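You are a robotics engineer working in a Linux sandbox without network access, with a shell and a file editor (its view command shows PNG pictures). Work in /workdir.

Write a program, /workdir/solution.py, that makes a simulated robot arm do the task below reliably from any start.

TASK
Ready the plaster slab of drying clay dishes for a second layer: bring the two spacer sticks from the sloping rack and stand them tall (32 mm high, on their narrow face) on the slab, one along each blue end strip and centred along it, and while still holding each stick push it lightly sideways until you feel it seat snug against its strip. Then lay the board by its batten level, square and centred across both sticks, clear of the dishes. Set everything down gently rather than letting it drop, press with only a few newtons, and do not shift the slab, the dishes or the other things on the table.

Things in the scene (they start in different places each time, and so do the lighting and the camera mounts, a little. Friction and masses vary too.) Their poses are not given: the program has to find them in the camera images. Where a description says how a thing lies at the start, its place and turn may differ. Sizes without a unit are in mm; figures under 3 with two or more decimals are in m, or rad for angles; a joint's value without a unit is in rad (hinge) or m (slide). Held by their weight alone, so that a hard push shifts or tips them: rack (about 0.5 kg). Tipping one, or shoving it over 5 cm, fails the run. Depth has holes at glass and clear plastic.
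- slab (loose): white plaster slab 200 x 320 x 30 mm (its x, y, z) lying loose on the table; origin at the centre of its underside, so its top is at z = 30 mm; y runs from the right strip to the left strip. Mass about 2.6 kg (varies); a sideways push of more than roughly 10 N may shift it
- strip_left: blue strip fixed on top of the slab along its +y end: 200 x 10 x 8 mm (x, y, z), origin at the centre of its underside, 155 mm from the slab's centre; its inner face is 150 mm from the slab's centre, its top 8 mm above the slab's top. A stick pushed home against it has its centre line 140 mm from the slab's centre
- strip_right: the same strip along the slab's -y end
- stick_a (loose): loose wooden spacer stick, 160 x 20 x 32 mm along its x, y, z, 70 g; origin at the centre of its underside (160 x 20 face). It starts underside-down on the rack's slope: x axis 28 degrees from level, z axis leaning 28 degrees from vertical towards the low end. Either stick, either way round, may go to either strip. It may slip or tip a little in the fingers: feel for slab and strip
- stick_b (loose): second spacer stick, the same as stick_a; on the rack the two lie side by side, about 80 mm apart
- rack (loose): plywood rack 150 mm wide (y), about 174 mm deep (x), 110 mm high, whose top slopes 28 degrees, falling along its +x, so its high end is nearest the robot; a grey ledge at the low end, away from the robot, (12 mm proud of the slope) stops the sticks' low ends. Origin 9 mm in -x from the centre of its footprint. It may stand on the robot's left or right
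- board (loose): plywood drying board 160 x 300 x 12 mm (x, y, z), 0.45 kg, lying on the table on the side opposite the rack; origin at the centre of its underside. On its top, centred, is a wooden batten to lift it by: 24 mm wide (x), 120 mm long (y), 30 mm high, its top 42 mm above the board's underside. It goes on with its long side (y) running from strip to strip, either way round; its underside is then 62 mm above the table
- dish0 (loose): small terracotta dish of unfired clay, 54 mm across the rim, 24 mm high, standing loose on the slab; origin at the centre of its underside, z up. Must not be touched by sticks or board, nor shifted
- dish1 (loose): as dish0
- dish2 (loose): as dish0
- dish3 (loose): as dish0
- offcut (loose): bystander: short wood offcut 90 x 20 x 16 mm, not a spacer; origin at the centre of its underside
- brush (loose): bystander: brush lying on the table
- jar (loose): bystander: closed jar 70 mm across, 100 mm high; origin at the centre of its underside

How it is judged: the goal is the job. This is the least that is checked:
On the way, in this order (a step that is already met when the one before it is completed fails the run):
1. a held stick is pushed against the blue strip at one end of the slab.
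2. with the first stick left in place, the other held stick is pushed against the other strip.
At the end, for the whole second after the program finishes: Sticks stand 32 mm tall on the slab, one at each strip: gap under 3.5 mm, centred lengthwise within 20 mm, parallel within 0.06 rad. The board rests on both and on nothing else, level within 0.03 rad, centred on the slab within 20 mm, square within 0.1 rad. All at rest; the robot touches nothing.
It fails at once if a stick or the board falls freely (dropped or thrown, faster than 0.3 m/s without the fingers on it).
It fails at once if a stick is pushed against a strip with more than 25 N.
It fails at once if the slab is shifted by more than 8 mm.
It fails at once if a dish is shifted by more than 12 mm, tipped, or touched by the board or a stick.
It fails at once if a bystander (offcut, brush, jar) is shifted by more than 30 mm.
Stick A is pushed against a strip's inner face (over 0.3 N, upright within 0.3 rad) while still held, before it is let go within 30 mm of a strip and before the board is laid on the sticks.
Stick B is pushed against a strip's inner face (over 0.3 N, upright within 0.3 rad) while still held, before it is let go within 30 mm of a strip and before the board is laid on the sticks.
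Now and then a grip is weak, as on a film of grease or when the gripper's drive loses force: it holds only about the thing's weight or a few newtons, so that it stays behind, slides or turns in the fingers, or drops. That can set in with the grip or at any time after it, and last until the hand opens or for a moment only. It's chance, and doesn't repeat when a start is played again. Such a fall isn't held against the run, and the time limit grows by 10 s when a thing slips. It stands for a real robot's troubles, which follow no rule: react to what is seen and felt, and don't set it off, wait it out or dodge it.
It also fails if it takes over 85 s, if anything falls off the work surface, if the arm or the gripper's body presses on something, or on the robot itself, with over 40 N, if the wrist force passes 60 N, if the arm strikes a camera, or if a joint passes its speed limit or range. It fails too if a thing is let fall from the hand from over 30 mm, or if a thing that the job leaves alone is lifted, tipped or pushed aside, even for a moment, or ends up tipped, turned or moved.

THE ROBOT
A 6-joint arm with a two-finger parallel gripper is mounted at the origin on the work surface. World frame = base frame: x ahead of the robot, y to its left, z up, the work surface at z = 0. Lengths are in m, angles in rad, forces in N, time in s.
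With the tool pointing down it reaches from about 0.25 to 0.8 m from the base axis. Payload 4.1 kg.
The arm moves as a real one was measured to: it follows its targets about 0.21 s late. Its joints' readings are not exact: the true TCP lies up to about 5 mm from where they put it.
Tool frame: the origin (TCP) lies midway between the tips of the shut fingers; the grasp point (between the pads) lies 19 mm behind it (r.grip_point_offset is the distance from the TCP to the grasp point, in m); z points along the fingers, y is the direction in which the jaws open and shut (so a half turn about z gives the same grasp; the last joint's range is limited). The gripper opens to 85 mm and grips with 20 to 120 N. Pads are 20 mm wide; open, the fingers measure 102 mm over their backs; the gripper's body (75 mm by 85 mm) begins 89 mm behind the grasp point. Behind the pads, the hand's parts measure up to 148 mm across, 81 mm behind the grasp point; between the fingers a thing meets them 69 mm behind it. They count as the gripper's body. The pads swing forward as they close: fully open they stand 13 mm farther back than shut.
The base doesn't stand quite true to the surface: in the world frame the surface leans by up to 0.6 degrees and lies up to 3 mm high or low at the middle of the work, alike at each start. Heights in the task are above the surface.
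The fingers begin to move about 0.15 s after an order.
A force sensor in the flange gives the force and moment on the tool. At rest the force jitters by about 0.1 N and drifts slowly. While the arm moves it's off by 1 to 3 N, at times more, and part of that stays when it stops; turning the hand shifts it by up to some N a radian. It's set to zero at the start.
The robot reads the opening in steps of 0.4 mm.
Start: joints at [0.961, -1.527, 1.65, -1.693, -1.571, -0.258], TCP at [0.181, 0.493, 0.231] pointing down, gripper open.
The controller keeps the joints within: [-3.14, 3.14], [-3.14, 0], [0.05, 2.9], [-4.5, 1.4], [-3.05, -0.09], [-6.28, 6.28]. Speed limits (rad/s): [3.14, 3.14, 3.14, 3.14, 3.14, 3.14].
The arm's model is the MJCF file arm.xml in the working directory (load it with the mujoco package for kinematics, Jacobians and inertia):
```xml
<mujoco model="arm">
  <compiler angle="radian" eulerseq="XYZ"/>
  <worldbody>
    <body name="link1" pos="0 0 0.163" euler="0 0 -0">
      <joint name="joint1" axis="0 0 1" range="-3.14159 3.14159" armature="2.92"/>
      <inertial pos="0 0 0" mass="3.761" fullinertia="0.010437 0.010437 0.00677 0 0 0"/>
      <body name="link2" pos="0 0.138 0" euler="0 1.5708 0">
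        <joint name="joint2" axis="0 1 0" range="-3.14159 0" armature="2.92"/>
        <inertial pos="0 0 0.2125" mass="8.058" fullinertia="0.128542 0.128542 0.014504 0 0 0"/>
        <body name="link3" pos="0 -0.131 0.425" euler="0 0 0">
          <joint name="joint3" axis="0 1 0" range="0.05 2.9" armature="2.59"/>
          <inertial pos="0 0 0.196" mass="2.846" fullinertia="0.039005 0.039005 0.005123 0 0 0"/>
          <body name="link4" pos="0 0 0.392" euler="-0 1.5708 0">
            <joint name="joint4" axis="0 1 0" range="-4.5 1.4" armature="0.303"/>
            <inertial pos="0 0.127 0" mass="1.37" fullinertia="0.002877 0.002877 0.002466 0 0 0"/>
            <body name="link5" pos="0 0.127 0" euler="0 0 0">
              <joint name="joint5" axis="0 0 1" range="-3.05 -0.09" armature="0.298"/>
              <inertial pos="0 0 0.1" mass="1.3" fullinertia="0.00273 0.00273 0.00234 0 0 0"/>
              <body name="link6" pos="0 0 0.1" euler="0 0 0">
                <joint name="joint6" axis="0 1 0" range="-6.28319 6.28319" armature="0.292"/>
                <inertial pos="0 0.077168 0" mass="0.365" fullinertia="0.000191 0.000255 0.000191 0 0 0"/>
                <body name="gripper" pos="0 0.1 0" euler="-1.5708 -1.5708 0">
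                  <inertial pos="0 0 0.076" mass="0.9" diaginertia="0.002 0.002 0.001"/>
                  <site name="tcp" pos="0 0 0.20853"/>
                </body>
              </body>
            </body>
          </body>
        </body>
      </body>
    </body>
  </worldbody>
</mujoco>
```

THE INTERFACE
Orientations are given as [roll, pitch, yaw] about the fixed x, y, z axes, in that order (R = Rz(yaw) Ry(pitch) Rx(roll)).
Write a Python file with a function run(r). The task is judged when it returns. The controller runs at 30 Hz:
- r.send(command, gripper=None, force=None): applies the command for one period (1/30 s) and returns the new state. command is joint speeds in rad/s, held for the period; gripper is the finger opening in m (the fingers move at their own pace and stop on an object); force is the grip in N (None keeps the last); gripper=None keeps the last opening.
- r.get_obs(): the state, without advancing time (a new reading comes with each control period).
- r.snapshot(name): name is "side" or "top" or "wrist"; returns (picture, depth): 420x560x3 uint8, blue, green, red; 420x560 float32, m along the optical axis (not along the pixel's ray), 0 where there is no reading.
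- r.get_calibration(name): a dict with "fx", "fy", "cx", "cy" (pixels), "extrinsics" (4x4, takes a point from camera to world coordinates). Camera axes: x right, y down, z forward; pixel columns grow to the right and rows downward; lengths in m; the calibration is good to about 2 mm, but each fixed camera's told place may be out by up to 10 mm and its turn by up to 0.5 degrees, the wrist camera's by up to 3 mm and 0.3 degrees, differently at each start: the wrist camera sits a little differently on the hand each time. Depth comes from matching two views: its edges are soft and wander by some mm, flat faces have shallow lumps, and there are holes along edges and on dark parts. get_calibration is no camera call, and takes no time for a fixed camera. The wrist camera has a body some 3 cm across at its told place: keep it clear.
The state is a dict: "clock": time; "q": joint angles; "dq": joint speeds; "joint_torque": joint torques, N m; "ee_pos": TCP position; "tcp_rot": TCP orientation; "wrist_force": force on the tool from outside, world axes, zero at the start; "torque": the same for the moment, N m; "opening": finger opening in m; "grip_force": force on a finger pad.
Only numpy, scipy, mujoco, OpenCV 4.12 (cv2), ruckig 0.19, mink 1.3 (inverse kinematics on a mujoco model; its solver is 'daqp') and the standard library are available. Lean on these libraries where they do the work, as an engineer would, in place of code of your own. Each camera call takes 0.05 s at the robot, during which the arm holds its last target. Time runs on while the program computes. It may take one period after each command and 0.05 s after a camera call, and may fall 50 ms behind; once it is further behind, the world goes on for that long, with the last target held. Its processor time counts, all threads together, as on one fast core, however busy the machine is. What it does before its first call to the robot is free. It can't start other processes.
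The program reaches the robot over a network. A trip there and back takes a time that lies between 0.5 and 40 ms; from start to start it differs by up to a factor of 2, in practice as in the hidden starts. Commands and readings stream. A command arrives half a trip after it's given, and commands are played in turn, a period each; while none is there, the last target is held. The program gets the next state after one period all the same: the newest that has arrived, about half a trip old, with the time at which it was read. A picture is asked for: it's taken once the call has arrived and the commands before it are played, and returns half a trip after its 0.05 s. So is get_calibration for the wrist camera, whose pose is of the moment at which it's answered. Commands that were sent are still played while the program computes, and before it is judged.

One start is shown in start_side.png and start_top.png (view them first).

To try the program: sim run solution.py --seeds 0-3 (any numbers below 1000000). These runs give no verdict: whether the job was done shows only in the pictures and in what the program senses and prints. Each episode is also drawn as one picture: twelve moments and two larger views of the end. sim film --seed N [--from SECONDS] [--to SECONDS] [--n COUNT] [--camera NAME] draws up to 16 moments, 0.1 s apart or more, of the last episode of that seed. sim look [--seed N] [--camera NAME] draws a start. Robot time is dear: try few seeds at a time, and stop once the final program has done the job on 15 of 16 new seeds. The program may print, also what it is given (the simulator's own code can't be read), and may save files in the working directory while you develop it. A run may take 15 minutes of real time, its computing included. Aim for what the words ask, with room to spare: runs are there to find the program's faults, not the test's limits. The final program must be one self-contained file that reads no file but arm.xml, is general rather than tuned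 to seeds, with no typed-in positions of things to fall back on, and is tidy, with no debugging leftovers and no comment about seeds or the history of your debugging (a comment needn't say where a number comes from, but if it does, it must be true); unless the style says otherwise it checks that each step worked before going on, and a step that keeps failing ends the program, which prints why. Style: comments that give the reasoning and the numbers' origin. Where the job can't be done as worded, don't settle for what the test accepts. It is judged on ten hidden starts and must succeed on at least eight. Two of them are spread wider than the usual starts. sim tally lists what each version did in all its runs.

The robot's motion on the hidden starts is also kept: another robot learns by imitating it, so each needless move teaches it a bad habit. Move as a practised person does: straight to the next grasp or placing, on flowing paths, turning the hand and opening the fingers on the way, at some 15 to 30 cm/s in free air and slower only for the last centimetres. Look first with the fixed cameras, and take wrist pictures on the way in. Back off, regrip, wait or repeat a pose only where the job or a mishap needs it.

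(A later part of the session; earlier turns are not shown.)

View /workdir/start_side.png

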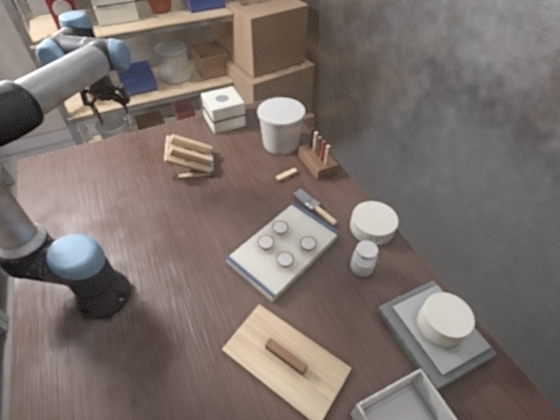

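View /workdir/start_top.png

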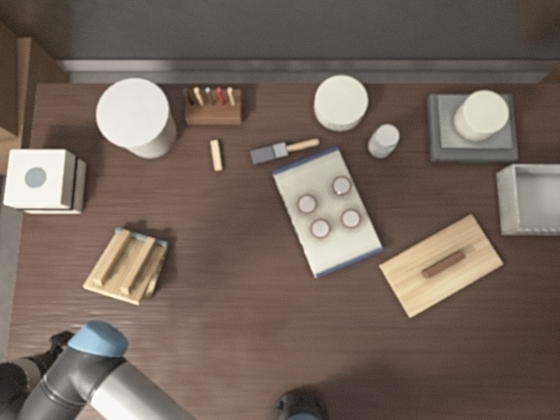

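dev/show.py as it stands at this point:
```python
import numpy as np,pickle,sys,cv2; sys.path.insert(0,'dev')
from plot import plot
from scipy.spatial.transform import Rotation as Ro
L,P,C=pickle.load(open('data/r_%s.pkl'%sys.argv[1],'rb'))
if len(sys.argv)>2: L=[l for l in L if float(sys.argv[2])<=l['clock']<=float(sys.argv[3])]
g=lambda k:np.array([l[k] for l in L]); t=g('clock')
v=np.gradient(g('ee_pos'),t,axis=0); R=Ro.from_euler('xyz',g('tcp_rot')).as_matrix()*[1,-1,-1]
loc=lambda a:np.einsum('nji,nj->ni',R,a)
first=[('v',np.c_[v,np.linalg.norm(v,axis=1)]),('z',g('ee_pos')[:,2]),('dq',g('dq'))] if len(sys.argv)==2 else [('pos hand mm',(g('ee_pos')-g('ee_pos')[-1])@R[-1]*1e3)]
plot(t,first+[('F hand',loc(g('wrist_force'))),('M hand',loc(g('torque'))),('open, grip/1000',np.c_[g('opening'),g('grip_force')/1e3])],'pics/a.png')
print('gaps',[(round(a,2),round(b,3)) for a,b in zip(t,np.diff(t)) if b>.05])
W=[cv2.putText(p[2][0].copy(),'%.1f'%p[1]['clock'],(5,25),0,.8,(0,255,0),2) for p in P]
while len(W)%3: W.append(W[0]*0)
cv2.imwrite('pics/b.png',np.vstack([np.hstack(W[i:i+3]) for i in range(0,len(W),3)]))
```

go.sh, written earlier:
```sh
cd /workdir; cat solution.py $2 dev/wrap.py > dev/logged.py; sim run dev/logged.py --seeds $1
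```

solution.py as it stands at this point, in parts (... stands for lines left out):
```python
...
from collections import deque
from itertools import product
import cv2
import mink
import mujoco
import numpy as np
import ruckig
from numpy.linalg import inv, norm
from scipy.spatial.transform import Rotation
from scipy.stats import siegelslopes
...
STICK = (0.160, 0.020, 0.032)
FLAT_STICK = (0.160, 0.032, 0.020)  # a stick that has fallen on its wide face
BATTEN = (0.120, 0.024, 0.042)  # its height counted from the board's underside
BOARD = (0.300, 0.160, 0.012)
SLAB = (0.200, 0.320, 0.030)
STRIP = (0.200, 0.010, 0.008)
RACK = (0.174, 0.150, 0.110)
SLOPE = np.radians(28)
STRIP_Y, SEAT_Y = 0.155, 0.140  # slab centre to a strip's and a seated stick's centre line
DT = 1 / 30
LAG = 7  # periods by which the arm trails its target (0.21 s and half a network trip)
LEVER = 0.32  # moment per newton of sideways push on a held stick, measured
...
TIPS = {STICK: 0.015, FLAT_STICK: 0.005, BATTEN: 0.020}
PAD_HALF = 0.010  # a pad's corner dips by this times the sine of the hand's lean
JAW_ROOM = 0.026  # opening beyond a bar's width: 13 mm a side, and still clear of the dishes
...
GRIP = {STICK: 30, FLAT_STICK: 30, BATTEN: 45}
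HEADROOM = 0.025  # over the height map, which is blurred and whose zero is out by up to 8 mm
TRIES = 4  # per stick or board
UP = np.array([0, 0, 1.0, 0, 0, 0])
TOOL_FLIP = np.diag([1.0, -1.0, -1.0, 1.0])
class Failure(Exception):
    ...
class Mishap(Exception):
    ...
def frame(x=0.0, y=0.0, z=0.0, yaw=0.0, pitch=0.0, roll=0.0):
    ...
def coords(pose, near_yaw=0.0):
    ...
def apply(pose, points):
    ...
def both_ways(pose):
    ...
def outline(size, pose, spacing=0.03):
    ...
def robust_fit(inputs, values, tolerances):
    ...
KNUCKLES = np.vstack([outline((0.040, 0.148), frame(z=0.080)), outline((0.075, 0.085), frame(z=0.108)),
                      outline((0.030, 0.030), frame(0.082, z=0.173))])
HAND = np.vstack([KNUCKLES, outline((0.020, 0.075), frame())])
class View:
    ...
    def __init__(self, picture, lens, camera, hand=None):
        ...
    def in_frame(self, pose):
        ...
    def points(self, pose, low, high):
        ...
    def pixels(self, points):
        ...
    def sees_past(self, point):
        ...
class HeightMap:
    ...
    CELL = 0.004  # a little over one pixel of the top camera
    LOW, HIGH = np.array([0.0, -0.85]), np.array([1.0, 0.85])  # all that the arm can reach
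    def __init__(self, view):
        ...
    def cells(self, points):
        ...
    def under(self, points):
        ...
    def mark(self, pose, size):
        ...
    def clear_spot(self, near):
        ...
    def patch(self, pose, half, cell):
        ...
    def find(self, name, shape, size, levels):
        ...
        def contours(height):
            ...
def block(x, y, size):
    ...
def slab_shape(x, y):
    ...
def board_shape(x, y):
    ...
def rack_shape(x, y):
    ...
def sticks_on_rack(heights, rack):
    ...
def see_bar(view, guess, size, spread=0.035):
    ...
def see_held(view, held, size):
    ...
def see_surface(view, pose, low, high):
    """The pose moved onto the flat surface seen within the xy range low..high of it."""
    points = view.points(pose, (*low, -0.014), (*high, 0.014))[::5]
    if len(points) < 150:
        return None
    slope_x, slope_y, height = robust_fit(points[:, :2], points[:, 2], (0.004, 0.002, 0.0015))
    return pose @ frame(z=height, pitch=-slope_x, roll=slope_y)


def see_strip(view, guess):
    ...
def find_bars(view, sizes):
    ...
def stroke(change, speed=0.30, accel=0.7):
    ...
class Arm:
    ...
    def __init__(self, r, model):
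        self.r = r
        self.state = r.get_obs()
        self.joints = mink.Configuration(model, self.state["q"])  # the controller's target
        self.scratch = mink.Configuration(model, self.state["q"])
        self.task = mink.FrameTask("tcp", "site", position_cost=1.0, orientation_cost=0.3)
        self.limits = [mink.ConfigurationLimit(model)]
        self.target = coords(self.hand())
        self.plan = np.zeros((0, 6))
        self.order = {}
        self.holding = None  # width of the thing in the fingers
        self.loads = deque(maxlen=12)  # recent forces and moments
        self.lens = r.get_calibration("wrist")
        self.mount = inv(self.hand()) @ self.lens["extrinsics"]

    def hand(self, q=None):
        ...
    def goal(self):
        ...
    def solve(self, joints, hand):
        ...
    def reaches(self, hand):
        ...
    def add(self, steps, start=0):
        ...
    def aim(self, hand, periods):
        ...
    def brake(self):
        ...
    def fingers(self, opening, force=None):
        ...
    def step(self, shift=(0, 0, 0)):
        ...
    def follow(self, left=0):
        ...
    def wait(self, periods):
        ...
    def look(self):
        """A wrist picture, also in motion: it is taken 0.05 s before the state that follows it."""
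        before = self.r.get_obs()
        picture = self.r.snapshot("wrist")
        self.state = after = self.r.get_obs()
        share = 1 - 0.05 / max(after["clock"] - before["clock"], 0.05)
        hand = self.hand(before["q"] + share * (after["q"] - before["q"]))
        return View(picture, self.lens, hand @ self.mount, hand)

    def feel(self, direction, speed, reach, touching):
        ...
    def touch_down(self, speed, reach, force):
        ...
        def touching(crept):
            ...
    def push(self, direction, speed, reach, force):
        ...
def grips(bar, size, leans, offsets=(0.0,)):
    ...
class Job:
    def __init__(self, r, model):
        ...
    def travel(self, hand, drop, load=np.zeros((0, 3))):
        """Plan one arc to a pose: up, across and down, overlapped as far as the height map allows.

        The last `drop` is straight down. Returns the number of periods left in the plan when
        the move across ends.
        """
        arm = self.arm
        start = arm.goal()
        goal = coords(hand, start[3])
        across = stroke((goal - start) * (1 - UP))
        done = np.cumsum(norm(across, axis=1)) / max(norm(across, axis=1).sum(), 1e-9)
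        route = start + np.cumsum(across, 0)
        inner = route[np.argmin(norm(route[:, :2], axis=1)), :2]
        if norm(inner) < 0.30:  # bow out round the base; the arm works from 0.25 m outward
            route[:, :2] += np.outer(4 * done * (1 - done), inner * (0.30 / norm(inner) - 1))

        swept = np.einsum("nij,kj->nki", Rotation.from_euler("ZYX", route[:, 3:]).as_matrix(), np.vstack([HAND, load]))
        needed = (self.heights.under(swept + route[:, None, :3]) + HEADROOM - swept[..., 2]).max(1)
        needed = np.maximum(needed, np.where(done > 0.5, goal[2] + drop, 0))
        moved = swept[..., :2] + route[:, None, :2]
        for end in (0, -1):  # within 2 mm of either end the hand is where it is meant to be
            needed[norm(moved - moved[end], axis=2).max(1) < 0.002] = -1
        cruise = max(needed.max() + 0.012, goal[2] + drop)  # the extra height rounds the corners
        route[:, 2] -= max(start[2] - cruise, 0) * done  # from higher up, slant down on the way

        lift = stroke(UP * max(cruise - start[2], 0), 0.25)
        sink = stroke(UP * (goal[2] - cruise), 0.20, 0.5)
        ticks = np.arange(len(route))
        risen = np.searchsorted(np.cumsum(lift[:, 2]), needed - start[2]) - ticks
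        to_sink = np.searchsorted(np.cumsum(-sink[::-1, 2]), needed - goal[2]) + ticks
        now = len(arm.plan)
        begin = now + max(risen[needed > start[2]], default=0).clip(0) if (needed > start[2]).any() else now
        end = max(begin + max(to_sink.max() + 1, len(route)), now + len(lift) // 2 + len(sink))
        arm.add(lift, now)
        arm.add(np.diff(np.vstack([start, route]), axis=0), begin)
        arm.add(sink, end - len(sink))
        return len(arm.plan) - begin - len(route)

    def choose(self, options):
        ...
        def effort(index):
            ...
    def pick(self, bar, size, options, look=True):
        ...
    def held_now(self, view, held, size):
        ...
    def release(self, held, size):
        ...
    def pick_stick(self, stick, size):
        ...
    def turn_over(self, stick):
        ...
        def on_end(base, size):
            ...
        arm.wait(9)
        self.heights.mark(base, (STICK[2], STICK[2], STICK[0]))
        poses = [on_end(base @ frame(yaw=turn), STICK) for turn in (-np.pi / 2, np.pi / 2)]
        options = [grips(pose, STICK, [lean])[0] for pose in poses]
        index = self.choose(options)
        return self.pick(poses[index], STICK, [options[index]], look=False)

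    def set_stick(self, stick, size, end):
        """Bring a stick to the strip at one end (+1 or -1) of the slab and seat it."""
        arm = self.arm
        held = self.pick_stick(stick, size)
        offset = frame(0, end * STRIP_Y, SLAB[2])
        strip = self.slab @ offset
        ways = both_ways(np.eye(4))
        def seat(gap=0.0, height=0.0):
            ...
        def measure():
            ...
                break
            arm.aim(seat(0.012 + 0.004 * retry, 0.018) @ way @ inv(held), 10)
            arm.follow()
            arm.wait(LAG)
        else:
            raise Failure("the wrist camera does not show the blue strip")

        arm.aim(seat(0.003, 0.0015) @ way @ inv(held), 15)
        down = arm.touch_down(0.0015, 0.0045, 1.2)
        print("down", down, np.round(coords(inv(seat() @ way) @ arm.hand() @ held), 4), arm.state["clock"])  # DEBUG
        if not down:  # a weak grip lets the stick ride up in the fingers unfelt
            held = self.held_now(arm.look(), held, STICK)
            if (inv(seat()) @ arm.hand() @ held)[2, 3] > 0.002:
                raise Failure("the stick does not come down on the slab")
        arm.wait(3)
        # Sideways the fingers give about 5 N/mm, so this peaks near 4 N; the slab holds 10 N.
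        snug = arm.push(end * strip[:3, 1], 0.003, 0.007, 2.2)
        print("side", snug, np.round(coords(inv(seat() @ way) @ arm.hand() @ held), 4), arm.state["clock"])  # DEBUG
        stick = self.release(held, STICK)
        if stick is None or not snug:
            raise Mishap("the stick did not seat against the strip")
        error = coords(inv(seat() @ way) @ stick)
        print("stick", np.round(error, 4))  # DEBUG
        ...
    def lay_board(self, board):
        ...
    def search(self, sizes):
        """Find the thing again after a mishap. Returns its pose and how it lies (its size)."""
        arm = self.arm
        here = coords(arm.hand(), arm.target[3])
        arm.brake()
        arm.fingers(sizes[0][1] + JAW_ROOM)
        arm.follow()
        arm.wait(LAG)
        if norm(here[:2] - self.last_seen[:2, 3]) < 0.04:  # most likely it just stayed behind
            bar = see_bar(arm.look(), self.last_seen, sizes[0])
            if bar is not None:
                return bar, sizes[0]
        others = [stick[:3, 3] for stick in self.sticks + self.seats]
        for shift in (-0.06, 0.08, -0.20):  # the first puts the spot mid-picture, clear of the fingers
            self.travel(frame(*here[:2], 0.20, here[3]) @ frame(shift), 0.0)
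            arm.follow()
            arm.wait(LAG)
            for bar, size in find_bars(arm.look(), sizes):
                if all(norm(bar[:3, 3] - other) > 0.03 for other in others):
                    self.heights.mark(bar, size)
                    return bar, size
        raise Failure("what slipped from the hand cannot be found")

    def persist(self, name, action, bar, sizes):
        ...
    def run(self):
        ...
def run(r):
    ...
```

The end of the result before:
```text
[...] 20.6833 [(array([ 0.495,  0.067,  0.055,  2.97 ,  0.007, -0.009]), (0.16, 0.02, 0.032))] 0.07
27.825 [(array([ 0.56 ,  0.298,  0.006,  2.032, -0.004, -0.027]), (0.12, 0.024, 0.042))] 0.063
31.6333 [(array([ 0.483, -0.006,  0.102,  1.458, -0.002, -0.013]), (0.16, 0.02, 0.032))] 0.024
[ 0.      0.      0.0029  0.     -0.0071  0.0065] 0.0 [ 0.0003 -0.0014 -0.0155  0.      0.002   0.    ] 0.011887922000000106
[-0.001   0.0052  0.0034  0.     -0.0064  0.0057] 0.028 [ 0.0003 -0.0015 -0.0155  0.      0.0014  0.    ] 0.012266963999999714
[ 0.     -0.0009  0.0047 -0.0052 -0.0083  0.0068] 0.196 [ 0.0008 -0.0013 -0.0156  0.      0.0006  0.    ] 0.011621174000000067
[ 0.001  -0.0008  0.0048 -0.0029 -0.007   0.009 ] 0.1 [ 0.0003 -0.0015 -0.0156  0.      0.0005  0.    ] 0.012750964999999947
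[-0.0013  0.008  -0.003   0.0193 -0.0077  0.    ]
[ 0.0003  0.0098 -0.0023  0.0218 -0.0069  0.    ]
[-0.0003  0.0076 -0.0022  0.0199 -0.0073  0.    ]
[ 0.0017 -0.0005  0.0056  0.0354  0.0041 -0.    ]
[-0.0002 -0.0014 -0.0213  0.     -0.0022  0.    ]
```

```bash
cd /workdir; python - <<'E'
s=open('solution.py').read()
def rep(a,b):
    global s
    assert s.count(a)==1,a
    s=s.replace(a,b)
rep('''        begin = now + max(risen[needed > start[2]], default=0).clip(0) if (needed > start[2]).any() else now
        end = max(begin + max(to_sink.max() + 1, len(route)), now + len(lift) // 2 + len(sink))
''','''        begin = now + risen.max(where=needed > start[2], initial=0)
        end = max(begin + to_sink.max() + 1, now + max(len(lift) - 5, 0) + len(sink))
''')
rep('''        return View(picture, self.lens, hand @ self.mount, hand)
''','''        self.view = View(picture, self.lens, hand @ self.mount, hand)
        return self.view
''')
rep('''        self.lens = r.get_calibration("wrist")
''','''        self.view = None  # the latest wrist picture
        self.lens = r.get_calibration("wrist")
''')
a=s.index('    def set_stick'); b=s.index('        arm.aim(seat(0.003, 0.0015)')
s=s[:a]+'''    def see_slab(self, view, end):
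        """Improve the slab's pose from the strip at one end. Returns the length of strip seen."""
        offset = frame(0, end * STRIP_Y, SLAB[2])
        inside = sorted((-end * 0.012, -end * 0.140))
        level = see_surface(view, self.slab @ offset, (-0.085, inside[0]), (0.085, inside[1]))
        if level is None:
            return 0.0
        strip, seen = see_strip(view, level)
        print("strip", np.round(coords(inv(self.slab @ offset) @ strip), 4), round(seen, 3))  # DEBUG
        self.slab = strip @ inv(offset)
        return seen

    def set_stick(self, stick, size, end):
        """Bring a stick to the strip at one end (+1 or -1) of the slab and seat it."""
        arm = self.arm
        held = self.pick_stick(stick, size)
        if not self.seats:
            self.see_slab(arm.view, end)  # on the way in the stick may hide the nearer strip

        def seat(gap=0.0, height=0.0):
            return self.slab @ frame(0, end * (SEAT_Y - gap), SLAB[2] + height)

        ways = both_ways(np.eye(4))
        way = ways[self.choose([(0, seat() @ way @ inv(held)) for way in ways])]

        # Come down 10 mm inside the seat and above the strip's top: from there the camera sees
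        # stick, strip and slab in one picture, so its own mounting error drops out.
        arm.follow(self.travel(seat(0.010, 0.018) @ way @ inv(held), 0.035, outline(STICK, held)) + 8)
        held = self.held_now(arm.look(), held, STICK)
        self.see_slab(arm.view, end)
        for retry in range(TRIES):
            arm.aim(seat(0.010 + 0.004 * retry, 0.014) @ way @ inv(held), 14)
            arm.follow(0 if retry else 3)
            held = self.held_now(arm.look(), held, STICK)
            if self.see_slab(arm.view, end) > 0.040:
                break
        else:
            raise Failure("the wrist camera does not show the blue strip")

'''+s[b:]
rep("end * strip[:3, 1]","end * self.slab[:3, 1]")
rep("    if len(points) < 150:\n        return None\n    slope_x","    if len(points) < 400:\n        return None\n    slope_x")
rep("self.sticks + self.seats]","(*self.sticks, *self.seats, self.board)]")
open('solution.py','w').write(s)
E
sh dev/go.sh 0-3
```

```text
seed 0: ran (10.24 s, 0.12 s of it while the program computed)
  peaks (forces smoothed over 0.04 s; joint_speed as a share of its limit): {'wrist_N': 5.47, 'joint_speed': 0.3}
  printed:
    pick [-0.0032  0.     -0.0063  0.0086 -0.0061 -0.    ] [-0.     0.    -0.015  0.     0.     0.   ]
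    strip [-0.008   0.0004  0.0024 -0.0007 -0.0094  0.0005] 0.103
    held [ 0.0001 -0.002  -0.0151  0.     -0.0002  0.    ]
    strip [ 0.002  -0.0002 -0.0015  0.0091 -0.0013  0.0021] 0.062
    held [ 0.0002 -0.0021 -0.0151  0.     -0.0008  0.    ]
    strip [-0.001  -0.0025  0.0014  0.      0.0035  0.0006] 0.029
    held [-0.0001 -0.002  -0.0151  0.     -0.      0.    ]
    strip [ 0.      0.     -0.0001  0.      0.0005 -0.0006] 0.039
    held [-0.0001 -0.0021 -0.0151  0.     -0.0003  0.    ]
    strip [ 0.     -0.      0.0001  0.      0.0007 -0.0006] 0.04
    held [-0.0001 -0.002  -0.0151  0.     -0.0005  0.    ]
    strip [ 0.     -0.0002 -0.      0.     -0.0009  0.0003] 0.031
    Stopped: the wrist camera does not show the blue strip.
    log /workdir/data/r_24875.pkl
seed 1: ran (30.12 s, 0.16 s of it while the program computed)
  peaks (forces smoothed over 0.04 s; joint_speed as a share of its limit): {'wrist_N': 8.32, 'joint_speed': 0.27}
  printed:
    pick [ 0.012  -0.0116  0.0006 -0.0066 -0.006   0.    ] [-0.     0.    -0.015  0.     0.     0.   ]
    held [-0.0005  0.0008 -0.0148  0.     -0.0003  0.    ]
    strip [ 0.015  -0.0092  0.0004  0.     -0.0079  0.0068] 0.028
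    held [-0.0001  0.0007 -0.0148  0.     -0.0001  0.    ]
    strip [ 0.001  -0.0026  0.0007  0.0094  0.0028  0.0004] 0.046
    down True [-0.      0.003   0.0005  0.      0.0001 -0.    ] 8.7
    side True [ 0.      0.0001  0.0006  0.0002 -0.0002  0.0006] 10.1
    stick [ 0.      0.0006  0.0005 -0.0047 -0.0004  0.0006]
    pick [ 0.011  -0.0131 -0.0003  0.0025 -0.0038  0.    ] [-0.     0.    -0.015  0.     0.     0.   ]
    held [-0.0005  0.0006 -0.0147  0.     -0.0021  0.    ]
    strip [-0.001   0.0042 -0.001  -0.0005 -0.0007  0.0018] 0.199
    held [-0.0005  0.0007 -0.0147  0.     -0.0016  0.    ]
    strip [ 0.001  -0.0018  0.0006  0.0004  0.0004  0.0009] 0.102
    down True [-0.     -0.003   0.0006 -0.      0.0001 -0.    ] 18.2667
    side True [ 0.     -0.0006  0.0006 -0.0002 -0.     -0.0007] 19.5
    stick [-0.     -0.001   0.0006  0.0006  0.0005 -0.0007]
    pick [ 0.0051 -0.0151  0.003   0.0028 -0.0077 -0.    ] [-0.   -0.   -0.02  0.    0.    0.  ]
    held [ 0.0002  0.0005 -0.0197  0.     -0.0008  0.    ]
    down True [-0.      0.0001  0.0008  0.      0.0001  0.0001] 27.3833
    board [ 0.0004  0.0003  0.0006 -0.0029  0.0015  0.0001]
    Both sticks are seated and the board lies on them.
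    log /workdir/data/r_2341.pkl
seed 2: ran (45.07 s, 0.19 s of it while the program computed)
  peaks (forces smoothed over 0.04 s; joint_speed as a share of its limit): {'wrist_N': 24.89, 'joint_speed': 0.36}
  printed:
    pick [-0.0053 -0.0065 -0.0066  0.0005 -0.0076  0.    ] [-0.     0.    -0.015  0.     0.     0.   ]
    strip [-0.012   0.0026  0.0031 -0.0254 -0.0154 -0.0042] 0.073
    held [-0.0002 -0.0019 -0.0158  0.      0.0009  0.    ]
    strip [-0.      0.0003  0.0002  0.0158  0.0091 -0.0015] 0.076
    held [-0.0002 -0.0019 -0.0158  0.      0.0012  0.    ]
    strip [ 0.001  -0.0005  0.0002 -0.0009 -0.0022  0.0007] 0.043
    down True [-0.      0.003  -0.0007 -0.      0.      0.    ] 9.425
    side True [ 0.     -0.0002 -0.0007  0.0001 -0.      0.0005] 10.925
    stick [ 0.0001  0.0001 -0.0007 -0.0028  0.0012  0.0005]
    pick [-0.0041 -0.0052 -0.0067 -0.0155 -0.0069  0.    ] [-0.     0.    -0.015  0.     0.     0.   ]
    held [-0.001  -0.002  -0.016   0.      0.0004  0.    ]
    strip [ 0.0015  0.001   0.0011  0.      0.0015 -0.0004] 0.196
    held [-0.0011 -0.0019 -0.016   0.      0.0004  0.    ]
    strip [ 0.     -0.0001  0.0003 -0.0006 -0.0018  0.0018] 0.105
    down True [-0.     -0.003  -0.0008  0.     -0.     -0.    ] 19.725
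    side True [-0.     -0.0005 -0.0007 -0.0002 -0.0001 -0.0005] 20.9583
    stick [ 0.0004 -0.0004 -0.0007 -0.0004  0.0005 -0.0005]
    pick [-0.0069 -0.0065  0.0041  0.0087 -0.0096  0.    ] [-0.    0.   -0.02  0.    0.    0.  ]
    held [-0.0004 -0.002  -0.021   0.      0.0018  0.    ]
    down True [-0.     -0.     -0.0007 -0.      0.0001 -0.0001] 29.075
    The board, at 29.4 s: the board is not seen on the sticks.
    found [ 0.512 -0.017  0.066  2.166  0.005 -0.018] (0.12, 0.024, 0.042)
    pick [ 0.0002 -0.0002 -0.0007  0.0076  0.0032 -0.    ] [ 0.    0.   -0.02  0.    0.    0.  ]
    held [ 0.001  -0.002  -0.0214  0.     -0.0012  0.    ]
    The board, at 34.5 s: it slipped out of the fingers.
    found [ 0.495 -0.027  0.066  2.159  0.003  0.011] (0.12, 0.024, 0.042)
    pick [ 0.0003 -0.     -0.0006  0.0084 -0.0003  0.    ] [-0.   -0.   -0.02  0.    0.   -0.  ]
    held [ 0.0007 -0.0019 -0.0213  0.      0.0001  0.    ]
    down True [-0.0001 -0.0001 -0.0006  0.      0.0003 -0.0003] 42.3167
    board [ 0.0001 -0.0001 -0.0007 -0.006  -0.002  -0.0003]
    Both sticks are seated and the board lies on them.
    log /workdir/data/r_17233.pkl
seed 3: ran (49.83 s, 0.24 s of it while the program computed)
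  peaks (forces smoothed over 0.04 s; joint_speed as a share of its limit): {'wrist_N': 23.67, 'joint_speed': 0.55}
  printed:
    pick [-0.0007  0.0074 -0.0033  0.0279 -0.0072 -0.    ] [ 0.    -0.    -0.015  0.     0.    -0.   ]
    strip [-0.002   0.0075  0.0019 -0.0049 -0.0038  0.0068] 0.151
    held [-0.0001 -0.0014 -0.0154  0.      0.0006  0.    ]
    strip [ 0.      0.      0.001   0.     -0.0034 -0.0001] 0.0
    held [-0.0001 -0.0015 -0.0153  0.      0.001   0.    ]
    strip [ 0.002  -0.002   0.0006  0.002   0.0009 -0.0014] 0.053
    down True [-0.      0.003  -0.0005  0.      0.     -0.    ] 9.075
    side True [ 0.0001 -0.0002 -0.0005  0.0002 -0.0002  0.0007] 10.575
    stick [-0.      0.0002 -0.0005 -0.0003  0.0001  0.0007]
    pick [-0.0003  0.0075 -0.0022  0.0269 -0.0071 -0.    ] [-0.002  0.    -0.016  0.     0.122  0.   ]
    held [-0.0018 -0.0014 -0.0165  0.      0.1227  0.    ]
    strip [-0.001   0.0019 -0.0003 -0.0009 -0.0016  0.    ] 0.174
    held [-0.0016 -0.0014 -0.0165  0.      0.123   0.    ]
    strip [0.001  0.0001 0.0003 0.003  0.0014 0.0027] 0.1
    down True [ 0.     -0.003  -0.0006  0.     -0.0001 -0.    ] 18.7417
    side True [ 0.0001 -0.0001 -0.0006 -0.0003 -0.0002 -0.0006] 20.1417
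    stick [-0.     -0.0005 -0.0006 -0.0013  0.0003 -0.0006]
    pick [0.0012 0.0004 0.0054 0.032  0.0026 0.    ] [ 0.    0.   -0.02  0.    0.    0.  ]
    held [-0.     -0.0015 -0.0211  0.     -0.0011  0.    ]
    down True [-0.     -0.0002 -0.0007  0.      0.0001 -0.0006] 27.5667
    The board, at 27.9 s: the board is not seen on the sticks.
    found [ 0.475 -0.052  0.066  1.396 -0.004 -0.01 ] (0.12, 0.024, 0.042)
    pick [ 0.0015 -0.0003 -0.0003 -0.002   0.0008 -0.    ] [ 0.    0.   -0.02  0.    0.   -0.  ]
    held [ 0.0008 -0.0016 -0.0211  0.      0.001   0.    ]
    down True [-0.     -0.0001 -0.0001  0.      0.0001 -0.0003] 34.8417
    The board, at 35.1 s: the board is not seen on the sticks.
    found [ 0.475 -0.052  0.066  1.4   -0.005 -0.009] (0.12, 0.024, 0.042)
    pick [ 0.001  -0.0001 -0.0003  0.001  -0.0003 -0.    ] [-0.    0.   -0.02  0.    0.   -0.  ]
    held [ 0.0014 -0.0016 -0.0211  0.      0.0009  0.    ]
    down True [ 0.0001  0.0004  0.0034  0.0001 -0.0005  0.0015] 40.9833
    The board, at 41.3 s: the board is not seen on the sticks.
    found [ 0.476 -0.052  0.066  1.399 -0.004 -0.012] (0.12, 0.024, 0.042)
    pick [ 0.0002 -0.0005 -0.0002  0.0023  0.0017  0.    ] [-0.    0.   -0.02  0.    0.    0.  ]
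    held [ 0.0011 -0.0016 -0.0211  0.     -0.0007  0.    ]
    down True [-0.     -0.0001  0.      0.      0.0001 -0.0004] 48.1583
    The board, at 48.5 s: the board is not seen on the sticks.
    Stopped: the board went wrong 4 times.
    log /workdir/data/r_29797.pkl
seed 0 drawn, picture: /workdir/pics/film_14_0.png
seed 1 drawn, picture: /workdir/pics/film_14_1.png
seed 2 drawn, picture: /workdir/pics/film_14_2.png
seed 3 drawn, picture: /workdir/pics/film_14_3.png
4 run
```

```bash
cd /workdir; python dev/show.py 24875; cp pics/b.png pics/c.png; python dev/show.py 17233
```

View /workdir/pics/c.png

View /workdir/pics/a.png

View /workdir/pics/b.png

```text
gaps [(np.float64(3.91), np.float64(0.108)), (np.float64(6.68), np.float64(0.117)), (np.float64(7.23), np.float64(0.108)), (np.float64(7.78), np.float64(0.108)), (np.float64(8.32), np.float64(0.108))]
gaps [(np.float64(3.64), np.float64(0.117)), (np.float64(6.56), np.float64(0.117)), (np.float64(7.11), np.float64(0.117)), (np.float64(11.16), np.float64(0.117)), (np.float64(13.14), np.float64(0.117)), (np.float64(16.79), np.float64(0.117)), (np.float64(17.34), np.float64(0.117)), (np.float64(21.19), np.float64(0.117)), (np.float64(23.24), np.float64(0.117)), (np.float64(26.79), np.float64(0.117)), (np.float64(29.31), np.float64(0.125)), (np.float64(29.9), np.float64(0.117)), (np.float64(31.72), np.float64(0.117)), (np.float64(32.5), np.float64(0.117)), (np.float64(33.92), np.float64(0.117)), (np.float64(34.97), np.float64(0.117)), (np.float64(36.72), np.float64(0.167)), (np.float64(37.55), np.float64(0.117)), (np.float64(39.7), np.float64(0.117)), (np.float64(42.55), np.float64(0.117))]
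```

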